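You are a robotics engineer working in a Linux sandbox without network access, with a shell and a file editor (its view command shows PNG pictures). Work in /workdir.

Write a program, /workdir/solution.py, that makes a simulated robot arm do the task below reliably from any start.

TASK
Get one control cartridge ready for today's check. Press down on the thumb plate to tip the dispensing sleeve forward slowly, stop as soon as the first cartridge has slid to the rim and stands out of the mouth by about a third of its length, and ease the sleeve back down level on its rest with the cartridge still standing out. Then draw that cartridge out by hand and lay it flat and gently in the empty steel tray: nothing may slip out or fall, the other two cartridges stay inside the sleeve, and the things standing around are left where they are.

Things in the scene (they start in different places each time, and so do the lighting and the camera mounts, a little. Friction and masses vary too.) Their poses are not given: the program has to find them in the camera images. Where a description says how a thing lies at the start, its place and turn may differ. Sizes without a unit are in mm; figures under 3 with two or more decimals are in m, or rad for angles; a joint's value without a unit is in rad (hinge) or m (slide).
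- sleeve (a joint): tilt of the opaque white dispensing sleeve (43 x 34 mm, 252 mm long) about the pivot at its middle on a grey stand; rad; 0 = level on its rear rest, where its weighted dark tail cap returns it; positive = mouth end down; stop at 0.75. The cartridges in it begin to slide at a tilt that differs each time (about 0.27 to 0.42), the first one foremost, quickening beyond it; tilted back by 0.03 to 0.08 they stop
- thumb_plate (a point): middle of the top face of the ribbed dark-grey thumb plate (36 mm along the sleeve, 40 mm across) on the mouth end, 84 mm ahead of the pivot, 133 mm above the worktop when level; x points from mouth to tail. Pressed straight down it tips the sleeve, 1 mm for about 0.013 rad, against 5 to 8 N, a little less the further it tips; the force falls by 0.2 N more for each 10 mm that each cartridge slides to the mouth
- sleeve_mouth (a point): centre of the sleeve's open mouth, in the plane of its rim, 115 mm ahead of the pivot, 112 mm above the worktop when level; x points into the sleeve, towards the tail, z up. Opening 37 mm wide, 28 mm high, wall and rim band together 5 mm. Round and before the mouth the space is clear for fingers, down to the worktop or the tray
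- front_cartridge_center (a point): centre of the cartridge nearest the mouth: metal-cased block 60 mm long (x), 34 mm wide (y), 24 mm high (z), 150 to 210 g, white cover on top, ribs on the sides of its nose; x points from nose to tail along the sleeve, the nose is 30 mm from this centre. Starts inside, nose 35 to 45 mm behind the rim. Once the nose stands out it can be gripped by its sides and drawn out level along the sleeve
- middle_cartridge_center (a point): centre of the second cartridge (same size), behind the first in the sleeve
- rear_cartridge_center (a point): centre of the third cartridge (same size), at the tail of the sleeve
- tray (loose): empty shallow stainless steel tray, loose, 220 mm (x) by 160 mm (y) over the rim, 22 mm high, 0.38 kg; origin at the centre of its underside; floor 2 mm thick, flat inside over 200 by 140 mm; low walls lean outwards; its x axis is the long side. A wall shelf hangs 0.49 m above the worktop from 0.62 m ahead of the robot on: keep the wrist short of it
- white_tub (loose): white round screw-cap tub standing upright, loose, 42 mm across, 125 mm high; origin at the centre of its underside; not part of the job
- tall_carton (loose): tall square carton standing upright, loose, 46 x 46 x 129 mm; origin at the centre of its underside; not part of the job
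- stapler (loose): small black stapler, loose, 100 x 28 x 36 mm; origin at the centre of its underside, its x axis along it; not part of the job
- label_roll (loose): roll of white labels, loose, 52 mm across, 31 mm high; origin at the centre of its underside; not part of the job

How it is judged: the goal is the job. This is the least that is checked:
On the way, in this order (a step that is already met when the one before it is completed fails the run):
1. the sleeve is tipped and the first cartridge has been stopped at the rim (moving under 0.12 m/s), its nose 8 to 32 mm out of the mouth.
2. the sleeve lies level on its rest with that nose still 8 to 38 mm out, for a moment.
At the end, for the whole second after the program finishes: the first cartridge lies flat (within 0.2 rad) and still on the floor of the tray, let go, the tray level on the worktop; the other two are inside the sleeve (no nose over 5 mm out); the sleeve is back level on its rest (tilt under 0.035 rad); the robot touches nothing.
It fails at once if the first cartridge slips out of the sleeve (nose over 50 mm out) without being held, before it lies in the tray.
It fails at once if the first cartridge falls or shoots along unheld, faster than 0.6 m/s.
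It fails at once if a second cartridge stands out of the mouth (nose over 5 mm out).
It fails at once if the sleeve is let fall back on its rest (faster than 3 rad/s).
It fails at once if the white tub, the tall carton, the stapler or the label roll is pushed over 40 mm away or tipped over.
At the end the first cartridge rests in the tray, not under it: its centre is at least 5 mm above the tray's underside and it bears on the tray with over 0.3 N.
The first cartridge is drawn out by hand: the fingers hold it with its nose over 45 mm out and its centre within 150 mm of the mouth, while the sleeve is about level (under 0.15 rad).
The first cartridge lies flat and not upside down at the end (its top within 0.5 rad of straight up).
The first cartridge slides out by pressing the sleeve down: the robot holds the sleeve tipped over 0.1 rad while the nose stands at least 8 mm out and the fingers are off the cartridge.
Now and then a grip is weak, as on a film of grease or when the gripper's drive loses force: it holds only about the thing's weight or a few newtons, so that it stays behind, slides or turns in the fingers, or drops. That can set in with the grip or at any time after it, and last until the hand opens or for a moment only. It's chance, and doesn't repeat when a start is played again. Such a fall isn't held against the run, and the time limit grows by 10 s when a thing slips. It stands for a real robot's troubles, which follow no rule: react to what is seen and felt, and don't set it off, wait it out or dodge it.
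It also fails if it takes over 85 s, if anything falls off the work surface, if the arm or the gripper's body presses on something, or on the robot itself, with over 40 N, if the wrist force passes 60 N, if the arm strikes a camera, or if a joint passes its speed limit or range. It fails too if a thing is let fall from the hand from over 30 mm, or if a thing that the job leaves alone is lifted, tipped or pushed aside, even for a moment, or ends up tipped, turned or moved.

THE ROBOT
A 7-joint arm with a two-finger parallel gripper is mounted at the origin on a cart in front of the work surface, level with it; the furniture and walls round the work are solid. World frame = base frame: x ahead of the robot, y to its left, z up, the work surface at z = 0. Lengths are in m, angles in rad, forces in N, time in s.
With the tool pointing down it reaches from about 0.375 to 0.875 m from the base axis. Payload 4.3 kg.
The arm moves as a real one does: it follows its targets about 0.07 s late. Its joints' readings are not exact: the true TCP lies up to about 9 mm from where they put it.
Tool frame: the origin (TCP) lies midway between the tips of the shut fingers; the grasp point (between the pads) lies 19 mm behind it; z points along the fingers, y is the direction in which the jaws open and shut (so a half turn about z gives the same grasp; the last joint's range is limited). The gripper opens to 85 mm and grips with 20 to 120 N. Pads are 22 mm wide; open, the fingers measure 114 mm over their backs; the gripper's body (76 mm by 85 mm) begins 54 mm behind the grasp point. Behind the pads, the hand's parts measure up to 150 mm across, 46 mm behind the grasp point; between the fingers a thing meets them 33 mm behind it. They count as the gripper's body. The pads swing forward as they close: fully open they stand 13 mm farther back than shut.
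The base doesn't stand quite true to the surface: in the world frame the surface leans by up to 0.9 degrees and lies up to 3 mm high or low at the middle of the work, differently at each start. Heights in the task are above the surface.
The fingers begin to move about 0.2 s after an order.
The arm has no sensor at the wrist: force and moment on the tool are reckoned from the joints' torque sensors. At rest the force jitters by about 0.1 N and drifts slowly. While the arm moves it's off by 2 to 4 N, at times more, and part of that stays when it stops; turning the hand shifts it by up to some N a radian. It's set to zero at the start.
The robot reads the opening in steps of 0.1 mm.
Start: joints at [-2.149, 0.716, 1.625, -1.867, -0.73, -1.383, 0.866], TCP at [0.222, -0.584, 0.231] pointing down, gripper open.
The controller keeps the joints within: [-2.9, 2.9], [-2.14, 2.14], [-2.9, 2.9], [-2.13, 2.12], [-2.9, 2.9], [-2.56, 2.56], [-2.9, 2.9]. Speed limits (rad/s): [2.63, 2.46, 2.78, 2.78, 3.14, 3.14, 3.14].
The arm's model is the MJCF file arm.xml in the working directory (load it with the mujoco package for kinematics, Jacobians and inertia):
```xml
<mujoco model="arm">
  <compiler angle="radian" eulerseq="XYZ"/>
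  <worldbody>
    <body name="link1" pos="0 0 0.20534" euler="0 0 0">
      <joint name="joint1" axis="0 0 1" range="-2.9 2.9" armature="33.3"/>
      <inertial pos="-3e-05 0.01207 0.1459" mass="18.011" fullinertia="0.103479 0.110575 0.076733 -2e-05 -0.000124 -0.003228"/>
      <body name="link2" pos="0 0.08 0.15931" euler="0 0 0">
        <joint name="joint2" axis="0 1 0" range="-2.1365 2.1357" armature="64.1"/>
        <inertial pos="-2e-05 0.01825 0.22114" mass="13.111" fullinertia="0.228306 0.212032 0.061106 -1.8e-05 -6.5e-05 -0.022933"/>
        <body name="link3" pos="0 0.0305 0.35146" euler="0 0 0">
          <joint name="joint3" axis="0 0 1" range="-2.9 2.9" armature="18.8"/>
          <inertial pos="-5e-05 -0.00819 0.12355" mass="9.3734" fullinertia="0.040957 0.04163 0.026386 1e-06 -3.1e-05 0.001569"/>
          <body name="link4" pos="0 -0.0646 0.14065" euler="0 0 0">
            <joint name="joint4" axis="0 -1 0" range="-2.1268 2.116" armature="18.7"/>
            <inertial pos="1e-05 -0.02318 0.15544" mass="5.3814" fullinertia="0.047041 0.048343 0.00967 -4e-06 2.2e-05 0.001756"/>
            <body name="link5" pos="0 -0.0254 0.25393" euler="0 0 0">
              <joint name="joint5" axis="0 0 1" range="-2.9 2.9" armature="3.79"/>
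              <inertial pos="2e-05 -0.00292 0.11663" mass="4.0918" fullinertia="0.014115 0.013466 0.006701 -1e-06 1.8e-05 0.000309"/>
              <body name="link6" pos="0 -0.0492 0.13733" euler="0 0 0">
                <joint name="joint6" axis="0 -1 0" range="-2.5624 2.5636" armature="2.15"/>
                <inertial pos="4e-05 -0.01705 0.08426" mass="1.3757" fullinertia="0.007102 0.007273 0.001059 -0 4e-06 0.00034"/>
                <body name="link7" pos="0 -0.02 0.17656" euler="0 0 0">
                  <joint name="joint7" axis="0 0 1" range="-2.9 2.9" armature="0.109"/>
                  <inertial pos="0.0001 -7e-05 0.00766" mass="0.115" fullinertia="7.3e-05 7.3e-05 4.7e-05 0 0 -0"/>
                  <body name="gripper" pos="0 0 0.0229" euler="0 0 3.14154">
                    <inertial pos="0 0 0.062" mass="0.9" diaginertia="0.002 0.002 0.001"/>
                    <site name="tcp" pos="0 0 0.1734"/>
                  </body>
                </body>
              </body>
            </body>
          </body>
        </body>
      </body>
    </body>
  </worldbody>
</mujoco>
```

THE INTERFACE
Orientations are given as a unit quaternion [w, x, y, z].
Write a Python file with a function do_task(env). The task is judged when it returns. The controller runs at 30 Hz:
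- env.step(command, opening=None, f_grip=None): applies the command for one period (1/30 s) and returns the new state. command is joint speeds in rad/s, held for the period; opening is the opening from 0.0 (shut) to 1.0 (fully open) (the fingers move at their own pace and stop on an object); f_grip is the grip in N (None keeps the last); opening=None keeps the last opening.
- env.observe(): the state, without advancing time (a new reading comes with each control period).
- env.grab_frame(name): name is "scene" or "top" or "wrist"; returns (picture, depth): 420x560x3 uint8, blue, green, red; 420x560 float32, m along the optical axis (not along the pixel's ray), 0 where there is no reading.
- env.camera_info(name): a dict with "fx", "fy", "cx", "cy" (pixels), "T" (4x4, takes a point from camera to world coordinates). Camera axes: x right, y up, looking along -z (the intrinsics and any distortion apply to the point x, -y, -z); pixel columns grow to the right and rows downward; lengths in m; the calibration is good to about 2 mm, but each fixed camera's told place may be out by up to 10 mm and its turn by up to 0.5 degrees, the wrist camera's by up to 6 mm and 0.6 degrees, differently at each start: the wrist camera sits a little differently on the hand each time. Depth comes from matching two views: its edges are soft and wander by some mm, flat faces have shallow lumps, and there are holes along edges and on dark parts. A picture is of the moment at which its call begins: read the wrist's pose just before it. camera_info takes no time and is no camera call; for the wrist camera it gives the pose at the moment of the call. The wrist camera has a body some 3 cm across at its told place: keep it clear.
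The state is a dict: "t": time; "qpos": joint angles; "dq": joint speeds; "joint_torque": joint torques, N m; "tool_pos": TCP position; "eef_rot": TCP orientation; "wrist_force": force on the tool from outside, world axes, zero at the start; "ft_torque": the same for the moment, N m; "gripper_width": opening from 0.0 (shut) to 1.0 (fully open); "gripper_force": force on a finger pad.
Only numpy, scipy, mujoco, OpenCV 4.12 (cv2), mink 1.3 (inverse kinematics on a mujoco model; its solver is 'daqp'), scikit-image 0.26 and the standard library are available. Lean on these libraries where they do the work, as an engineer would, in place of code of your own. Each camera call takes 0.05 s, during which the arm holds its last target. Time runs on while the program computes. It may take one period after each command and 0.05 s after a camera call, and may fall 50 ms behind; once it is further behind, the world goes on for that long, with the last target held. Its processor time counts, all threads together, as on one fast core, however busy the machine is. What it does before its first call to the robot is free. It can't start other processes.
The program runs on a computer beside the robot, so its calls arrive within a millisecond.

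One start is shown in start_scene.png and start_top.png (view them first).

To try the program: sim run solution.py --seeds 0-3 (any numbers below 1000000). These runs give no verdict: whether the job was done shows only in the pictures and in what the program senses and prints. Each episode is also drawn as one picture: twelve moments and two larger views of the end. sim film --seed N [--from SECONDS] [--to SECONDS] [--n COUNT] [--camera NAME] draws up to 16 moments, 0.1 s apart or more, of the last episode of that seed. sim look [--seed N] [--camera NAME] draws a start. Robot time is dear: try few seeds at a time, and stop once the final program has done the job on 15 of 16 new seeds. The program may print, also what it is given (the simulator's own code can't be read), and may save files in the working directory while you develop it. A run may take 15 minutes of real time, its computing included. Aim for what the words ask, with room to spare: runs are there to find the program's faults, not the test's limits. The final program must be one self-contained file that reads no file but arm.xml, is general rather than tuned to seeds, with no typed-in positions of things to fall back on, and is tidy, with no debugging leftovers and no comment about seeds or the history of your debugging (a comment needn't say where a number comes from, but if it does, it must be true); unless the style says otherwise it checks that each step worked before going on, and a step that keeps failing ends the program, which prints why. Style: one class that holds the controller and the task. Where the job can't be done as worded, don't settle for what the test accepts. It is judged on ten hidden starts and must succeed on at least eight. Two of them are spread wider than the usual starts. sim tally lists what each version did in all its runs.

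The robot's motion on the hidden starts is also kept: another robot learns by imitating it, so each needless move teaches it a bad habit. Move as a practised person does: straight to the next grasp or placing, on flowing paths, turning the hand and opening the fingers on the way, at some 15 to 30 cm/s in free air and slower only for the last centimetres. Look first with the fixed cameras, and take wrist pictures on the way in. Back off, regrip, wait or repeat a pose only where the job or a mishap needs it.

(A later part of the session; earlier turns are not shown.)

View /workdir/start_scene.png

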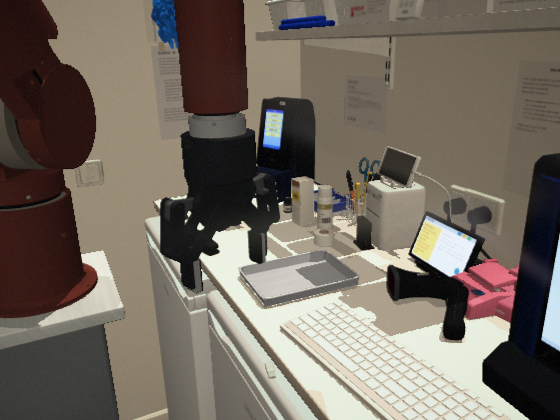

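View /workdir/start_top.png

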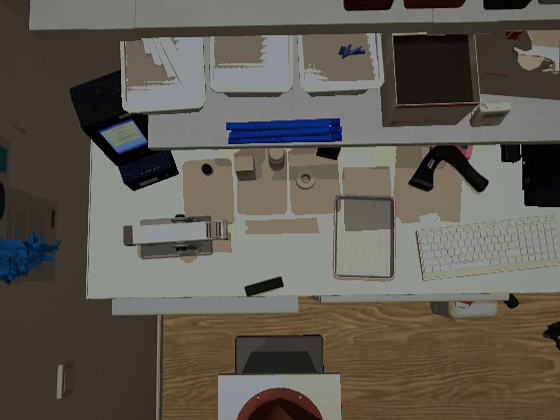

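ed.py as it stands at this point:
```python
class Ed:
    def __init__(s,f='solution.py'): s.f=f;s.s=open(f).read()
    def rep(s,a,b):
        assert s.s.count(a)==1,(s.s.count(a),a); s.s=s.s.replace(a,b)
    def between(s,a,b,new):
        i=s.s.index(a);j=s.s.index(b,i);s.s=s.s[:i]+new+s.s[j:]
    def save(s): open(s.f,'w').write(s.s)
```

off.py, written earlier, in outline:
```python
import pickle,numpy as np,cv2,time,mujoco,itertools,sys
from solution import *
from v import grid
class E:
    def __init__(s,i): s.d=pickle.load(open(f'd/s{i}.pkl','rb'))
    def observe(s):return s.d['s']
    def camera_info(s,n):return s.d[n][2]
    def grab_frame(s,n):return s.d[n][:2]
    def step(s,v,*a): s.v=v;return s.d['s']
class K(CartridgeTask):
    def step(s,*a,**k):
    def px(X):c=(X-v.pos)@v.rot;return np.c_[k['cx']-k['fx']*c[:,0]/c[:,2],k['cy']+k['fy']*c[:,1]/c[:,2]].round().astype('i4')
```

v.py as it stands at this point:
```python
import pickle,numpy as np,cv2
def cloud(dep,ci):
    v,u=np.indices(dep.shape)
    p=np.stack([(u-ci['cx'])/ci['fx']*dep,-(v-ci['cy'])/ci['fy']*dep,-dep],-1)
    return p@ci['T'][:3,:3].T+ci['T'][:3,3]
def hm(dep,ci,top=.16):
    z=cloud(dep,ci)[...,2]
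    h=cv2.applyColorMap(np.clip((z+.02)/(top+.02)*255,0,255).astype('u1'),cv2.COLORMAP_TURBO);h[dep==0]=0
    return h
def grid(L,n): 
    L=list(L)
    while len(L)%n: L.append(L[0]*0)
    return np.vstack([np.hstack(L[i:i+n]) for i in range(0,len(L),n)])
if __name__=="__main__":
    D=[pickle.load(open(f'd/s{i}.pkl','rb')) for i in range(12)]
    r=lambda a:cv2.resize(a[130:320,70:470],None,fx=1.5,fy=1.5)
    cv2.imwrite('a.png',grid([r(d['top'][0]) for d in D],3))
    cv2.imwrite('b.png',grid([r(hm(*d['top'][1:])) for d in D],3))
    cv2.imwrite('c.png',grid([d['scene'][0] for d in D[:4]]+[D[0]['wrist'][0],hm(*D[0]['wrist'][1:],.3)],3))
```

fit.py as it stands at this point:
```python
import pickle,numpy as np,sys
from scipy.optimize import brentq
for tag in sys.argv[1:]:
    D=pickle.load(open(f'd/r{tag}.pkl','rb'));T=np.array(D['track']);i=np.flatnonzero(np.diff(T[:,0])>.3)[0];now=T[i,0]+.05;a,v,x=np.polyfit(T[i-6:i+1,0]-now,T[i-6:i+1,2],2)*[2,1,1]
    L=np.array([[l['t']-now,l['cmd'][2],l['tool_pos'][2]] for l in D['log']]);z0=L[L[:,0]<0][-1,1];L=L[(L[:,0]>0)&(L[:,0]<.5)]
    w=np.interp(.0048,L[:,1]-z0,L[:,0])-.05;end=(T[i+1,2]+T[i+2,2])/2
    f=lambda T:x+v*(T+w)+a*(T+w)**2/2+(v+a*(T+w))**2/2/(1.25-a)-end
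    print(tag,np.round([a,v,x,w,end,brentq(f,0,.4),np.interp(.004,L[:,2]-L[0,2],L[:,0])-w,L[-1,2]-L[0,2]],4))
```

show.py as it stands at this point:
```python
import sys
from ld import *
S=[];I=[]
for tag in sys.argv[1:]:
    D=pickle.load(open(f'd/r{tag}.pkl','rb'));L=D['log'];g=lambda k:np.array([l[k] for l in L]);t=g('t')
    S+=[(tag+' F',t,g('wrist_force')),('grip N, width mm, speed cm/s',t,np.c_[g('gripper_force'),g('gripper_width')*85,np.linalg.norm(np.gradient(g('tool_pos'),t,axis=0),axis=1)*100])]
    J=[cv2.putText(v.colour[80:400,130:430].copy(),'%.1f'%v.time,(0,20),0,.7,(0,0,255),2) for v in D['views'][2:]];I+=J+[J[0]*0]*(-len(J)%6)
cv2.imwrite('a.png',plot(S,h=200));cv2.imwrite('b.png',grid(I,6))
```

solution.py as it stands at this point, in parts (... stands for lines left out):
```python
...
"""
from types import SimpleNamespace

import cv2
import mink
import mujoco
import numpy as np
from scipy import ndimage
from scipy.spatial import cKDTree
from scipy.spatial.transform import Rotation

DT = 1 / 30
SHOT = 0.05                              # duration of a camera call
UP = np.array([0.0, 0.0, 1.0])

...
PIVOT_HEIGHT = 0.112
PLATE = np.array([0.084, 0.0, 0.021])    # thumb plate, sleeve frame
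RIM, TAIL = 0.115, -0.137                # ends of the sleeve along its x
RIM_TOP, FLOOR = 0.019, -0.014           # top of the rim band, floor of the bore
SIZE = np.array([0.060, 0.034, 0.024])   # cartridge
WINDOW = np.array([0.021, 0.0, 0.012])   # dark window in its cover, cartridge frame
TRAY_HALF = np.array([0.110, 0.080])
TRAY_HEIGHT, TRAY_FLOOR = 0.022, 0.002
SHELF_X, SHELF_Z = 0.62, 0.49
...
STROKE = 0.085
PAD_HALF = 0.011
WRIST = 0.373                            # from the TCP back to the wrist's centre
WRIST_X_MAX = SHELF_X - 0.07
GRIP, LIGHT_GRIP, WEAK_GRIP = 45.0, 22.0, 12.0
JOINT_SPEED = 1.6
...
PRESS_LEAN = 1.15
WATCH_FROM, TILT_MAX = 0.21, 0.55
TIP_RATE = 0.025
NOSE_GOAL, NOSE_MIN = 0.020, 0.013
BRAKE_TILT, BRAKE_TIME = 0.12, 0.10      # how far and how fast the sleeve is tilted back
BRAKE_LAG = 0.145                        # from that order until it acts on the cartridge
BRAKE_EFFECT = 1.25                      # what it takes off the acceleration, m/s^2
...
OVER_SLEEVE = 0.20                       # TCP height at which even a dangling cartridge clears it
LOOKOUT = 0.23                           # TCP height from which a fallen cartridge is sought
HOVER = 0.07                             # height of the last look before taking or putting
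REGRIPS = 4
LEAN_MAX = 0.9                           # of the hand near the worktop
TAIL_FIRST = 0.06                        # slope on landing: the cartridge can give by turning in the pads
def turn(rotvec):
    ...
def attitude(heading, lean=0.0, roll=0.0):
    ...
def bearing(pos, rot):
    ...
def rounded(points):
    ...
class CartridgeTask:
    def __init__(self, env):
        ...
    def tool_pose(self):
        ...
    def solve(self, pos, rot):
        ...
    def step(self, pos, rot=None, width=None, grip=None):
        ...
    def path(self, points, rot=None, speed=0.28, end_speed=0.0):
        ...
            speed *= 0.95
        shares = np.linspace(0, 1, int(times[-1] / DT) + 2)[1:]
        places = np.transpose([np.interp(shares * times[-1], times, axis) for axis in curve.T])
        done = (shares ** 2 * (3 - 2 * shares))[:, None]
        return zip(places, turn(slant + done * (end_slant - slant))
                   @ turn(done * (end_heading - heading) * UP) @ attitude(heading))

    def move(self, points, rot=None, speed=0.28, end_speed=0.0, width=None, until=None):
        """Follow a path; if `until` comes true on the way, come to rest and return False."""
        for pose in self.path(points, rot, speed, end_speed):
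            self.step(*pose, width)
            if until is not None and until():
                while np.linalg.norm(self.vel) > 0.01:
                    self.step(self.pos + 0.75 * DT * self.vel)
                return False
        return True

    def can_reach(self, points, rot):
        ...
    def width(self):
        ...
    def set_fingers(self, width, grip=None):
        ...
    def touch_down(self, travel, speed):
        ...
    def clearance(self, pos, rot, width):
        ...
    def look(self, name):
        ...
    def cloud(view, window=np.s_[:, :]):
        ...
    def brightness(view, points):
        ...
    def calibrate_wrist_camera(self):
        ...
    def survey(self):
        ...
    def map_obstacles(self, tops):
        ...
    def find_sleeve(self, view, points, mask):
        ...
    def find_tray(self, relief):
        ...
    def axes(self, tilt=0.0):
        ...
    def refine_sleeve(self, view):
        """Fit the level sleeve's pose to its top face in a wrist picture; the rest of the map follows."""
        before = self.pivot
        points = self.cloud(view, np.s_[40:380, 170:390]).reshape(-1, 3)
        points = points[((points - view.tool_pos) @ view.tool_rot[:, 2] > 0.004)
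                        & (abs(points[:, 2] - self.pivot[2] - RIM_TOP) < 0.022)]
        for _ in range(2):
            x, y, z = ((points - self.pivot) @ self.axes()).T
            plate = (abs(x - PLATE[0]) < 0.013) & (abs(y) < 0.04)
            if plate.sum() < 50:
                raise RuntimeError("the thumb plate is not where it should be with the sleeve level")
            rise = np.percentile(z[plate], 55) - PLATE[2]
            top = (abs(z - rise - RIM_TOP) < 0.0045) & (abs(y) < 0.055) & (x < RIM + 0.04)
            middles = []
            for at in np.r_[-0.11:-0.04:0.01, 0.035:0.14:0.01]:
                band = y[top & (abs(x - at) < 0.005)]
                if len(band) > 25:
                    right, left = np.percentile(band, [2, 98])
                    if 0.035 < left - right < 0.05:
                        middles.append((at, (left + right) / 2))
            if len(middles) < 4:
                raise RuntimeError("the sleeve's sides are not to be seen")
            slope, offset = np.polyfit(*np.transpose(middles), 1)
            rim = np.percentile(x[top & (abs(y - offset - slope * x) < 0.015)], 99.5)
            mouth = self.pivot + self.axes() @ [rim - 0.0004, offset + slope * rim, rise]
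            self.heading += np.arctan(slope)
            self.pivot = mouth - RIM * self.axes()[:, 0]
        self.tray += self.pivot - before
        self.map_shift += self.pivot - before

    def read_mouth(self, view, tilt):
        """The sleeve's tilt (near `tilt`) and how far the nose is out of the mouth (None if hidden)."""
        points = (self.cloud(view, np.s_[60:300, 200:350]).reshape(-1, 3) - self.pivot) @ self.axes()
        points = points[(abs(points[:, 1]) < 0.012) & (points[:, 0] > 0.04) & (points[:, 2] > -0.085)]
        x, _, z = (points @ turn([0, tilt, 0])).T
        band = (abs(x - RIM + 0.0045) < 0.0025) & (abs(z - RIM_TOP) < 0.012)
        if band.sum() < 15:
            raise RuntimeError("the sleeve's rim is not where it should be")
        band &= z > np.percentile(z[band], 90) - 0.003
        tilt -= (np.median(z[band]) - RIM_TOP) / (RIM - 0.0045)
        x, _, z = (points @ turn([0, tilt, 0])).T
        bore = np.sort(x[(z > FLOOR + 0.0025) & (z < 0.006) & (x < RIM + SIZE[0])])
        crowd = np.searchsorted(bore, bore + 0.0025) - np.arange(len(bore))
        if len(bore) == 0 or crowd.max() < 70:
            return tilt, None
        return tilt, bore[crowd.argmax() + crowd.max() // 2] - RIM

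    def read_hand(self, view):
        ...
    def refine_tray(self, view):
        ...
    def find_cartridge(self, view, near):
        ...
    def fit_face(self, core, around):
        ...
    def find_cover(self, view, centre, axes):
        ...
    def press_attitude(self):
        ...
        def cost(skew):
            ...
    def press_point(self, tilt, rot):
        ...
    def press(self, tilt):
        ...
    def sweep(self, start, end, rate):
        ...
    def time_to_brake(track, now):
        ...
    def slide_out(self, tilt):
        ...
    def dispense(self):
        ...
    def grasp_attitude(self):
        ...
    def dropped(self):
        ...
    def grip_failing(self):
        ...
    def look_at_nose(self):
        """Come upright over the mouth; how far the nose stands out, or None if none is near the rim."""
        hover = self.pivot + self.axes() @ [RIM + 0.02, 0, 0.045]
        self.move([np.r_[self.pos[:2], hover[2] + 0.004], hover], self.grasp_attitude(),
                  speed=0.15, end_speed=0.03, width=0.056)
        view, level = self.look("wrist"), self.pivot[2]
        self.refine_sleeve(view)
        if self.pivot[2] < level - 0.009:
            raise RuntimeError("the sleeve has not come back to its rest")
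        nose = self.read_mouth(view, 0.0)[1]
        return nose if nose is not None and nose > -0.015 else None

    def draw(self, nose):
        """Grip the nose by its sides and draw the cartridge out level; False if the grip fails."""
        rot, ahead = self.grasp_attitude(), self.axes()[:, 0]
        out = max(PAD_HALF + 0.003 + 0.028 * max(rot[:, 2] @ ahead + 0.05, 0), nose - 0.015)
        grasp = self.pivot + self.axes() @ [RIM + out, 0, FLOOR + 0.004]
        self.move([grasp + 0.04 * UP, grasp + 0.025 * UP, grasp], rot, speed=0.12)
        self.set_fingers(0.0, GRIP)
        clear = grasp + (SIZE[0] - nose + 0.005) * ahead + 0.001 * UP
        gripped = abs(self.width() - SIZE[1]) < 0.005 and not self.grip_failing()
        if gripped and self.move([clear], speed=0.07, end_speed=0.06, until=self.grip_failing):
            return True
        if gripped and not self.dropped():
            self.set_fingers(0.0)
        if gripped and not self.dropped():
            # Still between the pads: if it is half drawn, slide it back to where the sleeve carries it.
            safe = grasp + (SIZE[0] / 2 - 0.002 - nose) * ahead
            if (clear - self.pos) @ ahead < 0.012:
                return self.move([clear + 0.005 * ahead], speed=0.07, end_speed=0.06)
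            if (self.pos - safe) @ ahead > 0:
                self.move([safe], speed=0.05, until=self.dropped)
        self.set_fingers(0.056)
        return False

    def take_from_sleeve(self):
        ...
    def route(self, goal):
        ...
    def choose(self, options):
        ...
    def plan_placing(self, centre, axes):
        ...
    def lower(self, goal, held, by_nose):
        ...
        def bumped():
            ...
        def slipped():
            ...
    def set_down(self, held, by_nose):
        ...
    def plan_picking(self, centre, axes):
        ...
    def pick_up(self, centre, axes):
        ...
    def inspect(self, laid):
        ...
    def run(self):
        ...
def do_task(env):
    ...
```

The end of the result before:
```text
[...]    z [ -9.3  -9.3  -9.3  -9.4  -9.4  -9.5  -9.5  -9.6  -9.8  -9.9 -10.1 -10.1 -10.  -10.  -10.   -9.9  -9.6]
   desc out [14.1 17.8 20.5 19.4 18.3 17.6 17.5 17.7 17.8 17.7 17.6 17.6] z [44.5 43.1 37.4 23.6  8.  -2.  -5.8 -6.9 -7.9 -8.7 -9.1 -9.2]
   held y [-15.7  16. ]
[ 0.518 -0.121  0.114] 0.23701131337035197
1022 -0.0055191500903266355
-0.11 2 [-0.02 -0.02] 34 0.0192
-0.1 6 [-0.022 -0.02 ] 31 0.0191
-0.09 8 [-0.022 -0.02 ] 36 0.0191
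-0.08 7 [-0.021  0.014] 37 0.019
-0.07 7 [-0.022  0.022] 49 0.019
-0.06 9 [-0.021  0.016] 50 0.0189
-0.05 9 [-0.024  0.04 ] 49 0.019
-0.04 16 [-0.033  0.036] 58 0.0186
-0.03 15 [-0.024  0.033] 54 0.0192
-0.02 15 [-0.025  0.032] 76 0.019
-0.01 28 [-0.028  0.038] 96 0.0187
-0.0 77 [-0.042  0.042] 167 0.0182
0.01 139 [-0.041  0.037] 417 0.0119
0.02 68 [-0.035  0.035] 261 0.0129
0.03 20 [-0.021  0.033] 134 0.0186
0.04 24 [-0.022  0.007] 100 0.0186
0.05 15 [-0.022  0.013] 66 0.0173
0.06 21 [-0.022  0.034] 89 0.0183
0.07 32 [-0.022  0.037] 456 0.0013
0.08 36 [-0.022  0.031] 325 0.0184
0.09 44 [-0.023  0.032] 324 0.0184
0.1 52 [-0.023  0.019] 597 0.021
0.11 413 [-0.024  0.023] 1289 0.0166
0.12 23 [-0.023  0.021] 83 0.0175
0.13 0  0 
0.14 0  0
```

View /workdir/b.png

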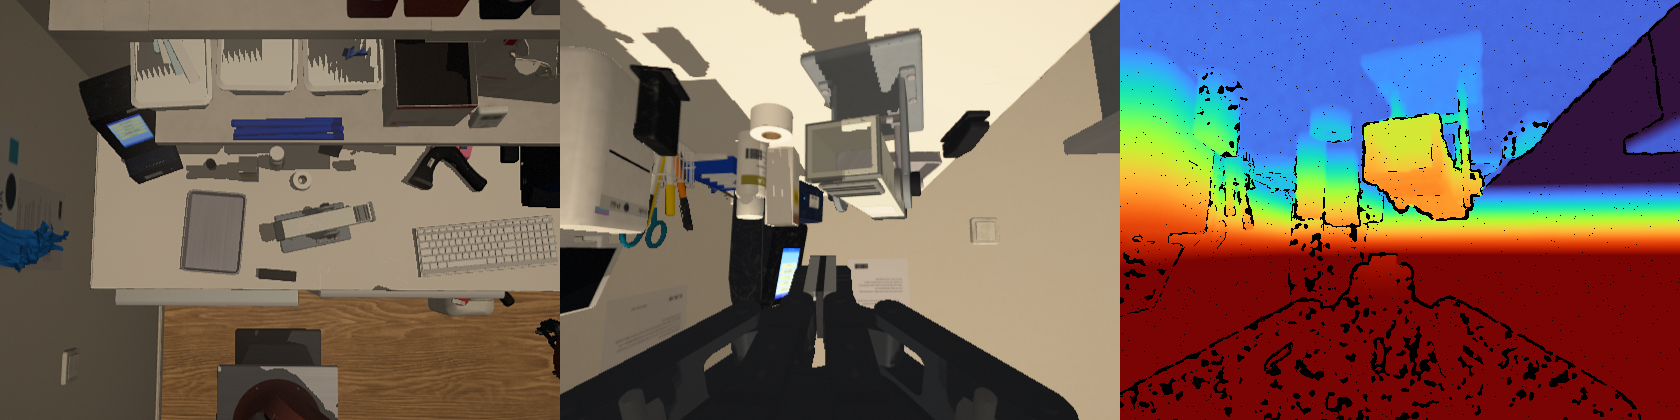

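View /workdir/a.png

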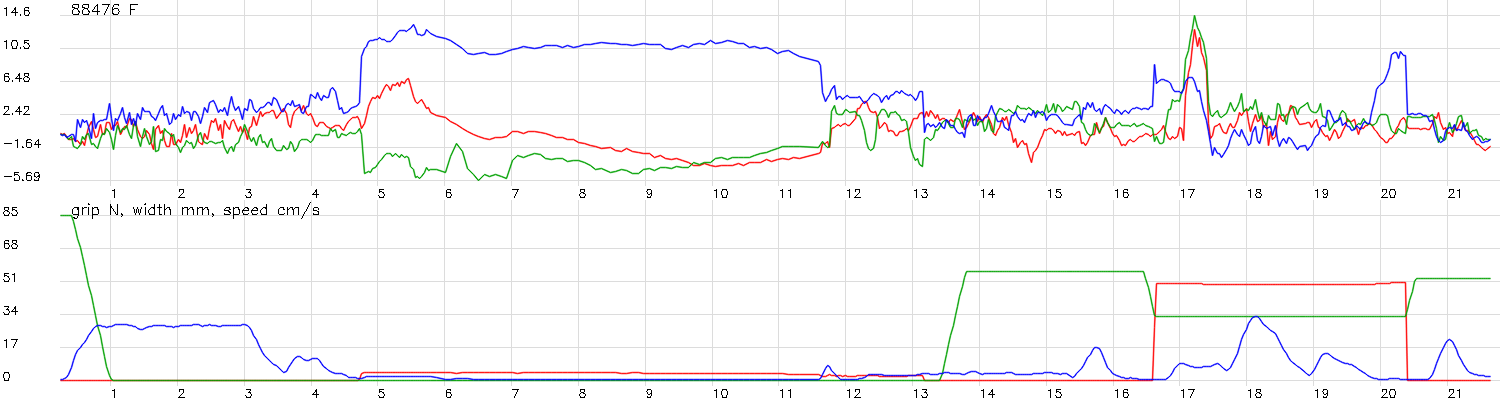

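```bash
cd /workdir; python - <<'E'
from ed import Ed
e=Ed()
e.rep("            rise = np.percentile(z[plate], 55) - PLATE[2]\n","            plate &= z > np.percentile(z[plate], 95) - 0.003\n            rise = np.median(z[plate]) - PLATE[2]\n")
e.rep("            if len(middles) < 4:\n","            if not middles:\n")
e.rep("            slope, offset = np.polyfit(*np.transpose(middles), 1)\n","""            stations, centres = np.transpose(middles)
            slope = stats.theilslopes(centres, stations).slope if len(middles) > 4 else 0.0
            offset = np.median(centres - slope * stations)
""")
e.rep("from scipy import ndimage\n","from scipy import ndimage, stats\n")
e.rep("crowd.max() < 70","crowd.max() < 45")
e.between("    def move(self","            if until is not None",'''    def move(self, points, rot=None, speed=0.28, end_speed=0.0, width=None, until=None, give=None):
        """Follow a path, yielding a little to forces along `give`.

        If `until` comes true on the way, come to rest and return False."""
        free, aside = self.state["wrist_force"].copy(), 0.0
        for pos, rot in self.path(points, rot, speed, end_speed):
            if give is not None:
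                push = (self.state["wrist_force"] - free) @ give
                aside = np.clip(aside + 0.001 * DT * (push - np.clip(push, -3, 3)), -0.002, 0.002)
                pos = pos + aside * give
            self.step(pos, rot, width)
''')
e.rep("self.move([clear], speed=0.07, end_speed=0.06, until=self.grip_failing)","self.move([clear], speed=0.055, end_speed=0.055, until=self.grip_failing, give=left)")
e.rep("        rot, ahead = self.grasp_attitude(), self.axes()[:, 0]\n","        rot = self.grasp_attitude()\n        ahead, left, _ = self.axes().T\n")
e.save()
E
python - <<'E'
from off import *
import glob
np.set_printoptions(precision=1)
s=K(E(0));s.tray=np.zeros(3);rng=np.random.default_rng(0)
for f in sorted(glob.glob('d/r*.pkl')):
    D=pickle.load(open(f,'rb'));V=D['views'];out=[]
    for v in [V[2]]+[v for v in V[3:] if v.tool_rot[2,2]<-.95][:1]:
        R=[];bad=0;k=1 if v is V[2] else .35
        for n in range(40):
            s.heading=D['heading']+rng.uniform(-.05,.05);s.pivot=D['pivot']+rng.uniform(-1,1,3)*[.022,.022,.01]*k
            try:s.refine_sleeve(v);R.append([*(s.pivot+RIM*s.axes()[:,0]-D['pivot'])@turn(D['heading']*UP)-[RIM,0,0],s.heading-D['heading']])
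            except RuntimeError:bad+=1
        R=np.array(R)*1e3;out+=[bad,np.median(R,0),np.ptp(R,axis=0),'|']
    if len(V)>3:
        ys=np.arange(-.0195,.0196,.00025);best=[]
        for c in np.arange(-.003,.003,.0001):
            B=s.brightness(v,s.pivot+np.array([[[x,y+c,.021] for y in ys] for x in np.arange(.069,.1,.001)])@s.axes().T);best.append((abs(B-B[:,::-1]).mean(),c))
        out.append(round(min(best)[1]*1e3,1))
    print(f[3:-4],*out)
E
```

```text
1042 0 [-0.  -0.1  1.9 -2.6] [0.1 0.5 0.  1.7] |
11625 0 [-1.7  0.  -1.7 15.1] [0.1 0.1 0.  1.1] | 0 [ 0.   0.1 -0.   0.4] [0.  0.1 0.  3.2] | -0.2
13736 0 [-1.8  0.4 -0.8  5.7] [0.  0.1 0.  1. ] | 0 [ 0.   0.1 -0.   2.3] [0.1 0.2 0.  2.5] | -0.1
18297 0 [-2.5  0.4  0.7 23.4] [0.1 0.1 0.  0.6] | 0 [ 0.  -0.  -0.   0.8] [0.1 0.1 0.  2. ] | 0.3
20610 0 [-5.6  0.1  0.7 13.8] [0.  0.4 0.  1.5] | 0 [ 0.   0.  -0.   2.5] [0.  0.1 0.  2.5] | 0.2
32505 0 [3.1 2.4 1.4 9.2] [0.  0.1 0.  0.9] | 0 [-0.   0.1 -0.   3.4] [0.  0.1 0.  3.8] | -1.3
49204 0 [1.6 2.  1.5 6.2] [0.1 0.1 0.  0.6] | 0 [-0.  -0.1 -0.  -2.4] [0.1 0.2 0.  2.7] | -0.2
50933 0 [ 0.8  3.5  0.8 20.8] [0.  0.2 0.  2.2] | 0 [ 0.  -0.1 -0.  -0.9] [0.1 0.1 0.  2.1] | -0.1
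58579 0 [-2.8 -0.3 -1.5  8.8] [0.1 0.1 0.  0.9] | 0 [-0.   0.1 -0.   0.8] [0.  0.1 0.  2. ] | -0.1
63138 0 [ 0.3  4.4  1.  31.6] [0.  0.1 0.  0.5] | 0 [-0.1  0.3 -0.  14.8] [0.1 0.2 0.  2.2] | -0.2
7364 0 [-1.3 -0.1 -1.4 29.3] [0.  0.1 0.  1. ] | 0 [-0.1  0.4 -0.2  6.2] [0.  0.1 0.  2. ] | -0.2
88476 0 [-4.4 -1.4 -1.4 17.8] [0.  0.4 0.  2.6] | 0 [-0.   0.  -0.   1.6] [0.1 0.2 0.  9.2] | -0.0
90527 0 [ 0.3  2.2  0.1 10.1] [0.  0.  0.  0.2] | 0 [-0.  -0.1 -0.   0.7] [0.  0.1 0.  2.6] | -0.0
91593 0 [0.6 2.9 1.3 4. ] [0.1 0.1 0.  0.2] | 0 [-0.  -0.1 -0.  -0.4] [0.1 0.1 0.  3.2] | -0.0
```

```bash
cd /workdir; python - <<'E'
from ed import Ed
e=Ed()
e.rep("nose > -0.015 else","nose > 0.002 else");e.rep("or None if none is near the rim","or None if none does")
e.save()
E
f(){ grep -v -e drawn -e printed | sed 's/peaks (.*): //'; }; sim run solution.py --seeds 212,214 | f | tee l.log; grep -q Stopped l.log || sim run solution.py --seeds 300-315 | f; sim tally | tail -1
python - <<'E'
import glob,cv2
from v import grid
cv2.imwrite('a.png',grid([cv2.resize(cv2.imread(f)[675:],None,fx=.55,fy=.55,interpolation=cv2.INTER_AREA) for f in sorted(glob.glob('pics/film_*_3??.png'))],3))
E
```

View /workdir/a.png

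```text
seed 212: ran (24.5 s, 0.12 s of it while the program computed)
  {'wrist_N': 7.93, 'joint_speed': 0.45}
    The sleeve is level and the nose stands 20 mm out.
    The sleeve is level and the nose stands 34 mm out.
    The cartridge lies flat in the tray.
seed 214: ran (23.22 s, 0.13 s of it while the program computed)
  {'wrist_N': 13.43, 'joint_speed': 0.43}
    The sleeve is level and the nose stands 19 mm out.
    The cartridge lies flat in the tray.
2 run
seed 300: ran (26.84 s, 0.12 s of it while the program computed)
  {'wrist_N': 10.03, 'joint_speed': 0.49}
    The sleeve is level and the nose stands 20 mm out.
    The sleeve is level and the nose stands 21 mm out.
    The cartridge lies flat in the tray.
seed 301: ran (25.87 s, 0.12 s of it while the program computed)
  {'wrist_N': 8.46, 'joint_speed': 0.55}
    The sleeve is level and the nose stands 21 mm out.
    The cartridge lies flat in the tray.
seed 302: ran (23.0 s, 0.12 s of it while the program computed)
  {'wrist_N': 9.34, 'joint_speed': 0.48}
    The sleeve is level and the nose stands 21 mm out.
    The cartridge lies flat in the tray.
seed 303: ran (26.85 s, 0.12 s of it while the program computed)
  {'wrist_N': 8.42, 'joint_speed': 0.57}
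    The sleeve is level and the nose stands 21 mm out.
    The cartridge lies flat in the tray.
seed 304: ran (21.4 s, 0.12 s of it while the program computed)
  {'wrist_N': 9.03, 'joint_speed': 0.31}
    The sleeve is level and the nose stands 19 mm out.
    The cartridge lies flat in the tray.
seed 305: ran (24.17 s, 0.12 s of it while the program computed)
  {'wrist_N': 9.13, 'joint_speed': 0.52}
    The sleeve is level and the nose stands 24 mm out.
    The cartridge lies flat in the tray.
seed 306: ran (22.62 s, 0.13 s of it while the program computed)
  {'wrist_N': 7.76, 'joint_speed': 0.58}
    The sleeve is level and the nose stands 24 mm out.
    The cartridge lies flat in the tray.
seed 307: ran (22.92 s, 0.12 s of it while the program computed)
  {'wrist_N': 10.76, 'joint_speed': 0.39}
    The sleeve is level and the nose stands 21 mm out.
    The cartridge lies flat in the tray.
seed 308: ran (23.8 s, 0.13 s of it while the program computed)
  {'wrist_N': 9.84, 'joint_speed': 0.52}
    The sleeve is level and the nose stands 22 mm out.
    The cartridge lies flat in the tray.
seed 309: ran (21.33 s, 0.12 s of it while the program computed)
  {'wrist_N': 8.64, 'joint_speed': 0.43}
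    The sleeve is level and the nose stands 25 mm out.
    The cartridge lies flat in the tray.
seed 310: ran (21.22 s, 0.12 s of it while the program computed)
  {'wrist_N': 33.3, 'joint_speed': 0.38}
    The sleeve is level and the nose stands 34 mm out.
    The cartridge lies flat in the tray.
seed 311: ran (25.09 s, 0.12 s of it while the program computed)
  {'wrist_N': 9.39, 'joint_speed': 0.43}
    The sleeve is level and the nose stands 19 mm out.
    The cartridge lies flat in the tray.
seed 312: ran (20.32 s, 0.12 s of it while the program computed)
  {'wrist_N': 7.22, 'joint_speed': 0.44}
    The sleeve is level and the nose stands 20 mm out.
    The cartridge lies flat in the tray.
seed 313: ran (20.73 s, 0.1 s of it while the program computed)
  {'wrist_N': 8.67, 'joint_speed': 0.4}
    The sleeve is level and the nose stands 24 mm out.
    The cartridge lies flat in the tray.
seed 314: ran (21.22 s, 0.12 s of it while the program computed)
  {'wrist_N': 7.91, 'joint_speed': 0.53}
    The sleeve is level and the nose stands 22 mm out.
    The cartridge lies flat in the tray.
seed 315: ran (19.97 s, 0.12 s of it while the program computed)
  {'wrist_N': 8.17, 'joint_speed': 0.44}
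    The sleeve is level and the nose stands 20 mm out.
    The cartridge lies flat in the tray.
16 run
version 28, solution.py as it stands: 18 runs, on seeds 212,214,300-315; peak wrist force 33 N, highest fall 1 mm, largest shift of a thing to be left alone 0 mm
```

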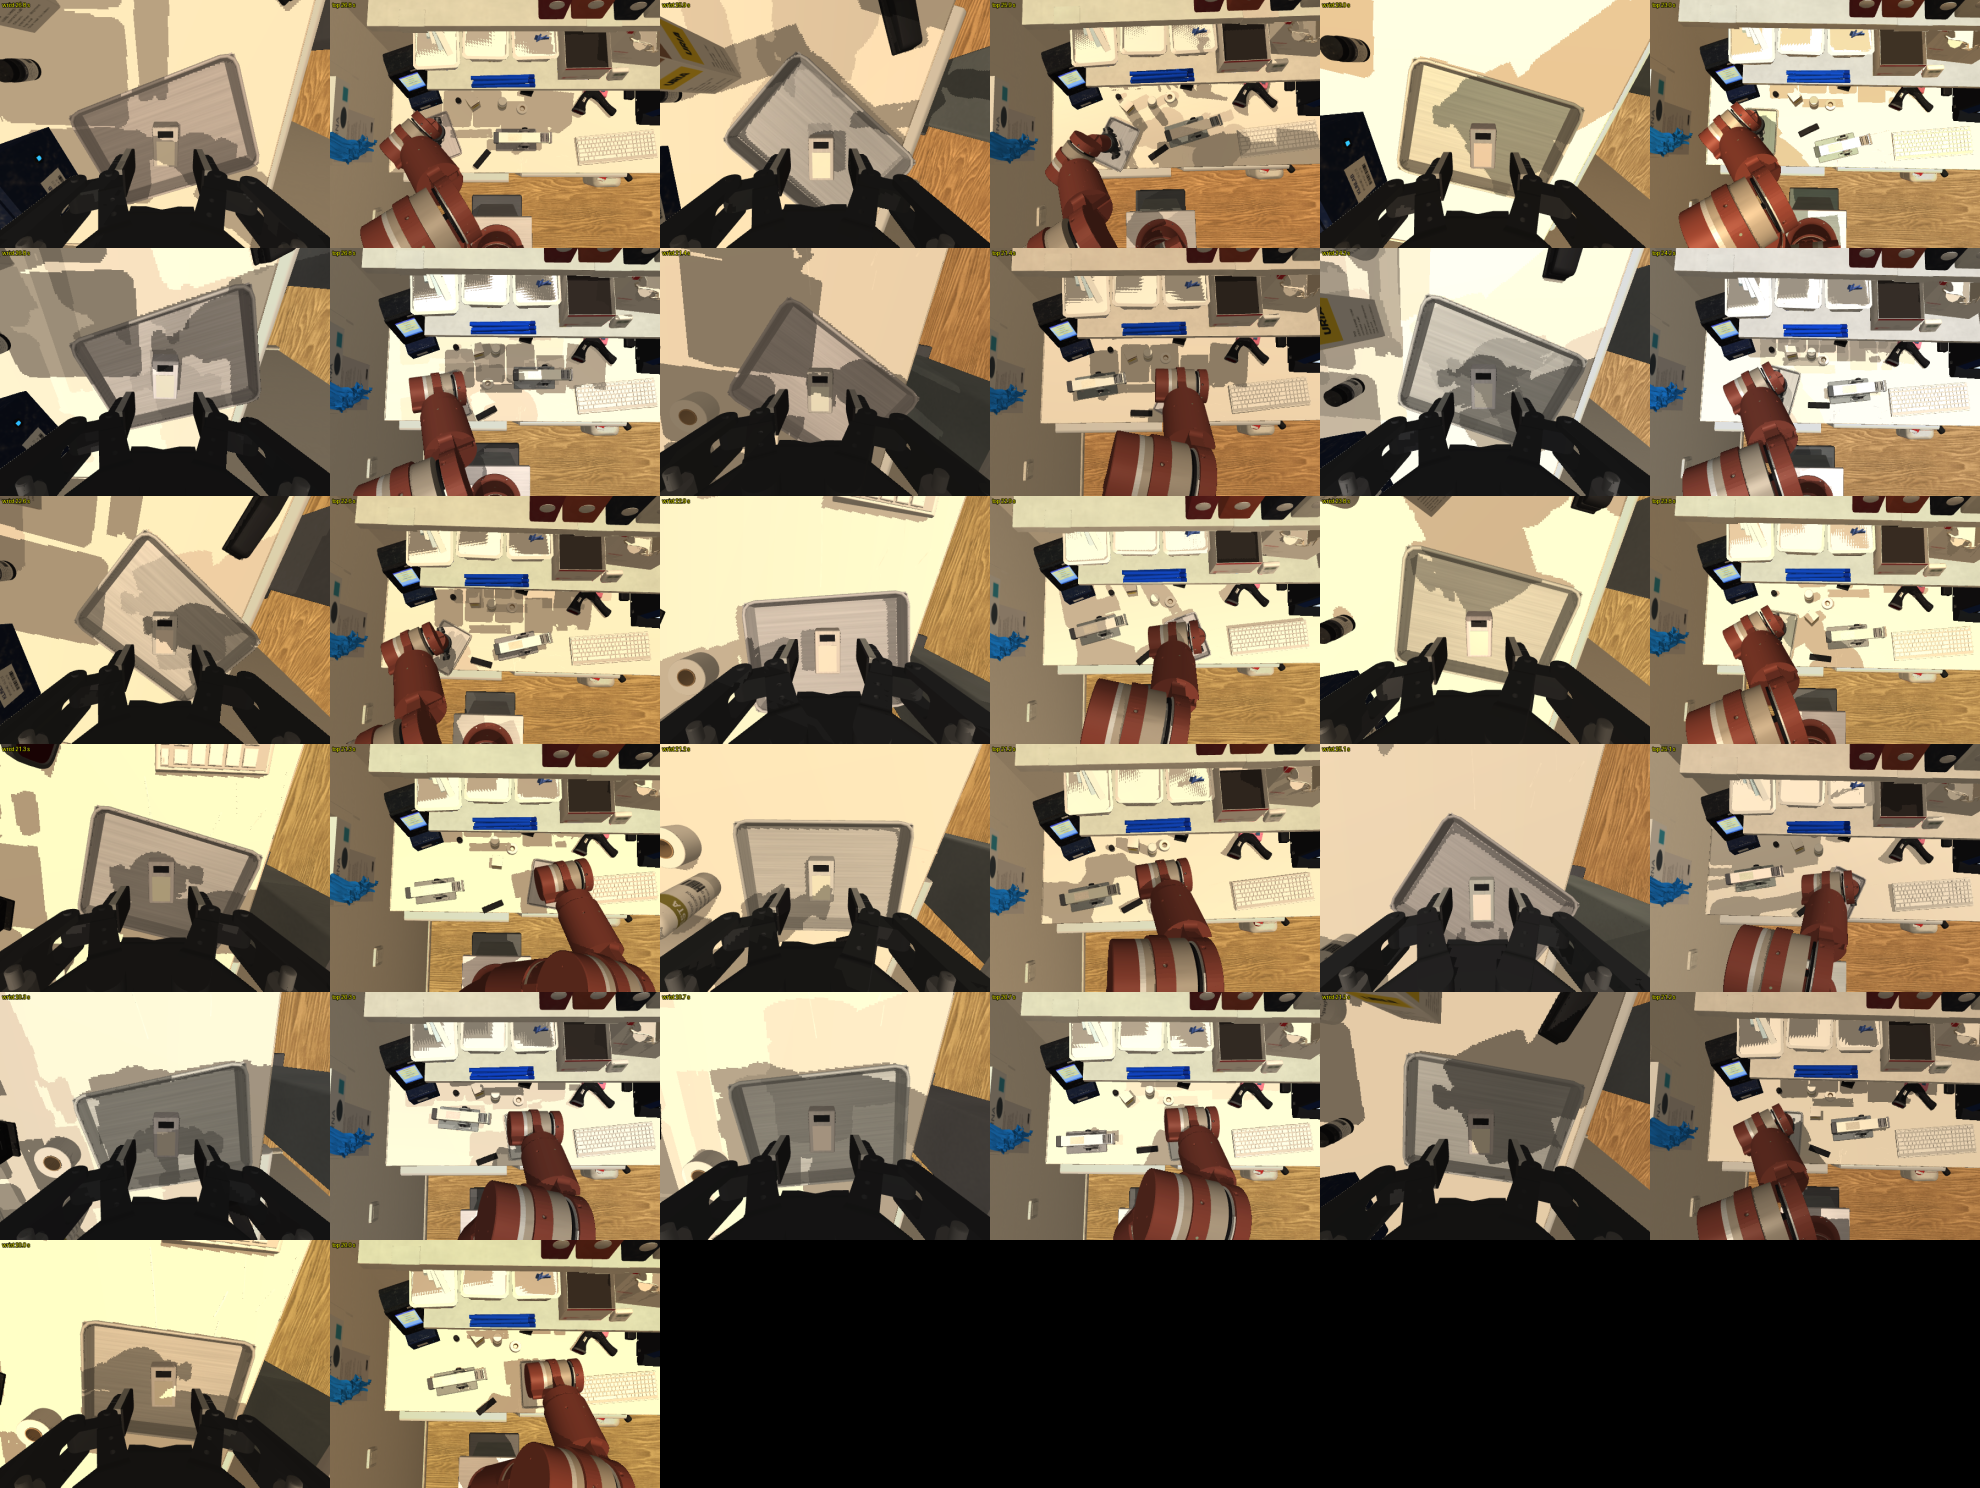

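```bash
cd /workdir; sim film --seed 310 --from 8.5 --to 16 --n 16 --camera wrist; cp $(ls -t pics/part* | head -1) c.png; cat solution.py devtail.py > dev.py; sim run dev.py --seeds 310 | tee l.log; T=$(grep tag l.log | awk '{print $2}'); python fit.py $T; python show.py $T; python - $T <<'E'
import pickle,numpy as np,sys
np.set_printoptions(precision=4,suppress=True)
D=pickle.load(open(f'd/r{sys.argv[1]}.pkl','rb'));T=np.array(D['track']);print(T[-24:])
print(np.array([[l['t'],*(l['cmd']*1e3),*(l['tool_pos']*1e3),*l['wrist_force']] for l in D['log'] if T[-3,0]<l['t']<=T[-2,0]+.5]).round(2))
E
```

View /workdir/c.png

```text
picture: /workdir/pics/part_2_310.png
seed 310: ran (21.16 s, 0.09 s of it while the program computed)
  peaks (forces smoothed over 0.04 s; joint_speed as a share of its limit): {'wrist_N': 35.46, 'joint_speed': 0.38}
  printed:
    refine [0.4618 0.2559 0.1079] [-15.6418  -0.5195  -4.1095] yaw 0.187 d 0.011
    slide: t 11.1 tilterr -0.008 max tilt 0.327 last noses [-27.3 -25.  -22.4 -19.5 -16.2 -12.8  -8.9  -4.6  32.3]
    refine [0.4654 0.254  0.1086] [ 1.632  -2.1759  0.708 ] yaw 0.169 d -0.018
    level: t 13.9 tilt -0.002 nose 0.03376630083653755
    The sleeve is level and the nose stands 34 mm out.
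    choose t 16.0 [ 0.4933 -0.0669  0.0063] [-1.4014  0.06   -0.    ] 0.05200000000000002
    hand t 17.0 [-16.7037   0.      -6.615 ] [-1.4044  0.079  -0.0005]
    touch 2.1
    inspect t 19.8 laid [ 0.5665  0.4855 13.7453] up [-0.0091  0.0197  0.9998]
    The cartridge lies flat in the tray.
    tag 96307 mount [ 2.3333 -0.8333  2.1667] ik [0.0003 0.0005 0.0002 0.0168 0.0069 0.0004] shelf 0.023 vmax 0.30
seed 310 drawn, picture: /workdir/pics/film_88_310.png
1 run
96307 [ 1.297e-01  9.350e-02 -2.000e-04 -3.700e-03  3.300e-02  2.442e-01
  1.793e-01  9.100e-03]
[[ 9.1917  0.3029 -0.0356]
 [ 9.275   0.3032 -0.0355]
 [ 9.3583  0.3067 -0.0356]
 [ 9.4417  0.3074 -0.0356]
 [ 9.525   0.3102 -0.0355]
 [ 9.6083  0.3117 -0.0357]
 [ 9.6917  0.3136 -0.0355]
 [ 9.775   0.3159 -0.0356]
 [ 9.8583  0.3184 -0.0351]
 [ 9.9417  0.3203 -0.0343]
 [ 9.9917  0.3229 -0.0335]
 [10.0417  0.3231 -0.0324]
 [10.0917  0.3227 -0.031 ]
 [10.1417  0.3239 -0.0292]
 [10.1917  0.323  -0.0273]
 [10.2417  0.3234 -0.025 ]
 [10.2917  0.3232 -0.0224]
 [10.3417  0.3236 -0.0195]
 [10.3917  0.3232 -0.0162]
 [10.4417  0.3235 -0.0128]
 [10.4917  0.3246 -0.0089]
 [10.5417  0.3274 -0.0046]
 [11.0583  0.2212  0.0323]
 [13.9417 -0.0018  0.0338]]
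[[ 10.62 477.57 174.71 109.46 476.38 176.32 107.53  -3.4    0.3    6.29]
 [ 10.66 477.61 174.51 112.92 476.42 176.23 107.47  -3.44   0.5    6.01]
 [ 10.69 477.62 174.46 116.38 476.7  175.97 107.8   -4.     0.31   3.39]
 [ 10.72 477.62 174.46 116.46 477.48 175.65 108.95  -3.97  -0.36   2.26]
 [ 10.76 477.62 174.46 116.54 478.28 175.34 110.94  -4.48  -1.1    3.52]
 [ 10.79 477.62 174.46 116.62 478.67 175.06 113.11  -3.8   -0.45   4.06]
 [ 10.82 477.62 174.46 116.7  478.79 174.67 114.81  -2.38  -0.01   4.19]
 [ 10.86 477.62 174.46 116.78 478.88 174.17 115.77  -2.65   0.55   4.32]
 [ 10.89 477.62 174.46 116.85 479.04 173.71 116.15  -2.89   0.88   3.8 ]
 [ 10.92 477.62 174.46 116.93 479.18 173.48 116.29  -3.58   1.21   3.55]
 [ 10.96 477.62 174.46 117.01 479.21 173.45 116.32  -3.54   1.32   3.19]
 [ 10.99 477.62 174.46 117.09 479.24 173.44 116.37  -3.9    1.07   3.13]
 [ 11.02 477.62 174.46 117.17 479.27 173.43 116.47  -3.91   0.8    2.82]
 [ 11.06 477.62 174.46 117.25 479.22 173.43 116.65  -3.26   0.59   3.06]
 [ 11.14 477.62 174.48 118.03 479.15 173.41 117.06  -2.39   0.52   3.08]
 [ 11.18 477.61 174.5  118.82 479.14 173.43 117.21  -2.19   0.63   2.69]
 [ 11.21 477.61 174.53 119.61 479.09 173.54 117.52  -1.52  -1.45   2.76]
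 [ 11.24 477.6  174.56 120.39 478.95 173.82 118.05  -1.78  -1.86   2.41]
 [ 11.28 477.59 174.6  121.18 478.78 174.17 118.78  -2.    -1.78   2.35]
 [ 11.31 477.58 174.65 121.97 478.66 174.5  119.66  -1.99  -1.37   2.18]
 [ 11.34 477.57 174.71 122.75 478.63 174.71 120.59  -2.14  -1.26   2.57]
 [ 11.38 477.56 174.77 123.53 478.68 174.77 121.53  -2.79  -1.13   2.91]
 [ 11.41 477.55 174.84 124.32 478.78 174.71 122.46  -4.09   0.95   3.08]
 [ 11.44 477.53 174.92 125.1  478.93 174.57 123.41  -2.58   1.37   3.14]
 [ 11.48 477.52 175.   125.88 479.15 174.37 124.36  -2.57   0.37   3.54]
 [ 11.51 477.5  175.09 126.67 479.42 174.17 125.31  -2.42   0.13   3.53]
 [ 11.54 477.48 175.19 127.45 479.71 173.97 126.23  -1.97   0.33   3.31]]
```

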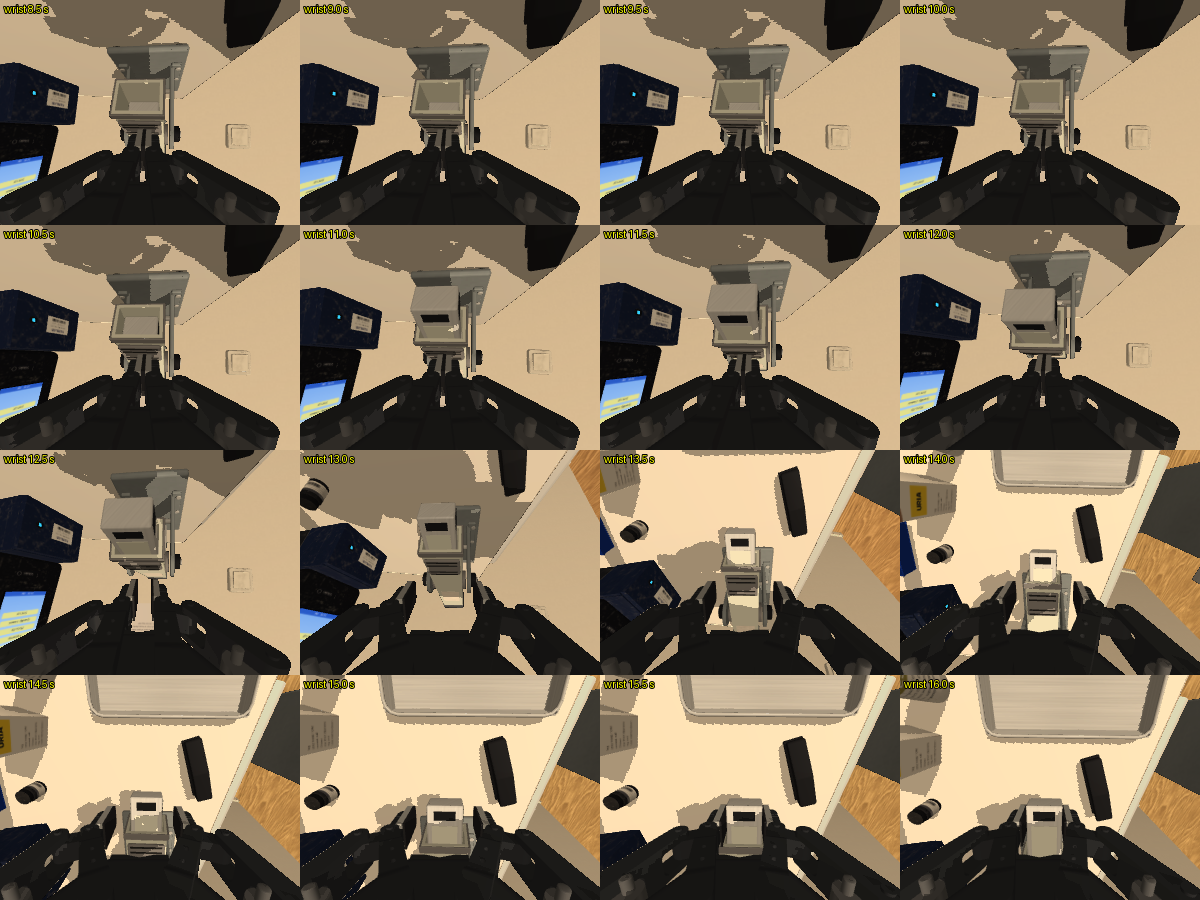

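```bash
cd /workdir; python - <<'E'
import pickle,numpy as np
print([(round(l['t'],2),l['wrist_force'].round().tolist()) for l in pickle.load(open('d/r96307.pkl','rb'))['log'] if np.linalg.norm(l['wrist_force'])>15])
E
grep -n -i -E "seed|debug|pickle|open\(|print\(|^class|^import|^from" solution.py; wc -l solution.py; mkdir -p dev && mv base.py e1.py e2.py dev*.py inj.py ed.py fit.py grab.* kin.py lat.py ld.py off*.py show.py top.py v.py l.log a.png b.png c.png d dev/; ls; sim tally | tail -3
```

```text
[(18.38, [-5.0, 8.0, 36.0]), (18.41, [-4.0, 6.0, 40.0]), (18.44, [-3.0, 3.0, 36.0]), (18.48, [-4.0, 2.0, 33.0]), (18.51, [-4.0, 3.0, 33.0]), (18.54, [-3.0, 3.0, 33.0])]
9:from types import SimpleNamespace
11:import cv2
12:import mink
13:import mujoco
14:import numpy as np
15:from scipy import ndimage, stats
16:from scipy.spatial import cKDTree
17:from scipy.spatial.transform import Rotation
96:class CartridgeTask:
651:            print(f"The sleeve is level and the nose stands {1000 * nose:.0f} mm out.")
800:        print("The cartridge is lost: looking for it.")
822:                print("The cartridge lies flat in the tray.")
825:                print("The cartridge is not flat in the tray: taking it up again.")
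834:        print(f"Stopped: {reason}")
834 solution.py
arm.xml
dev
pics
solution.py
start_scene.png
start_top.png
version 27, dev.py: 2 runs, on seeds 212,214; peak wrist force 15 N, highest fall 0 mm, largest shift of a thing to be left alone 0 mm
version 28, solution.py as it stands: 18 runs, on seeds 212,214,300-315; peak wrist force 33 N, highest fall 1 mm, largest shift of a thing to be left alone 0 mm
version 29, dev.py: 1 runs, on seeds 310; peak wrist force 36 N, highest fall 0 mm, largest shift of a thing to be left alone 0 mm
```

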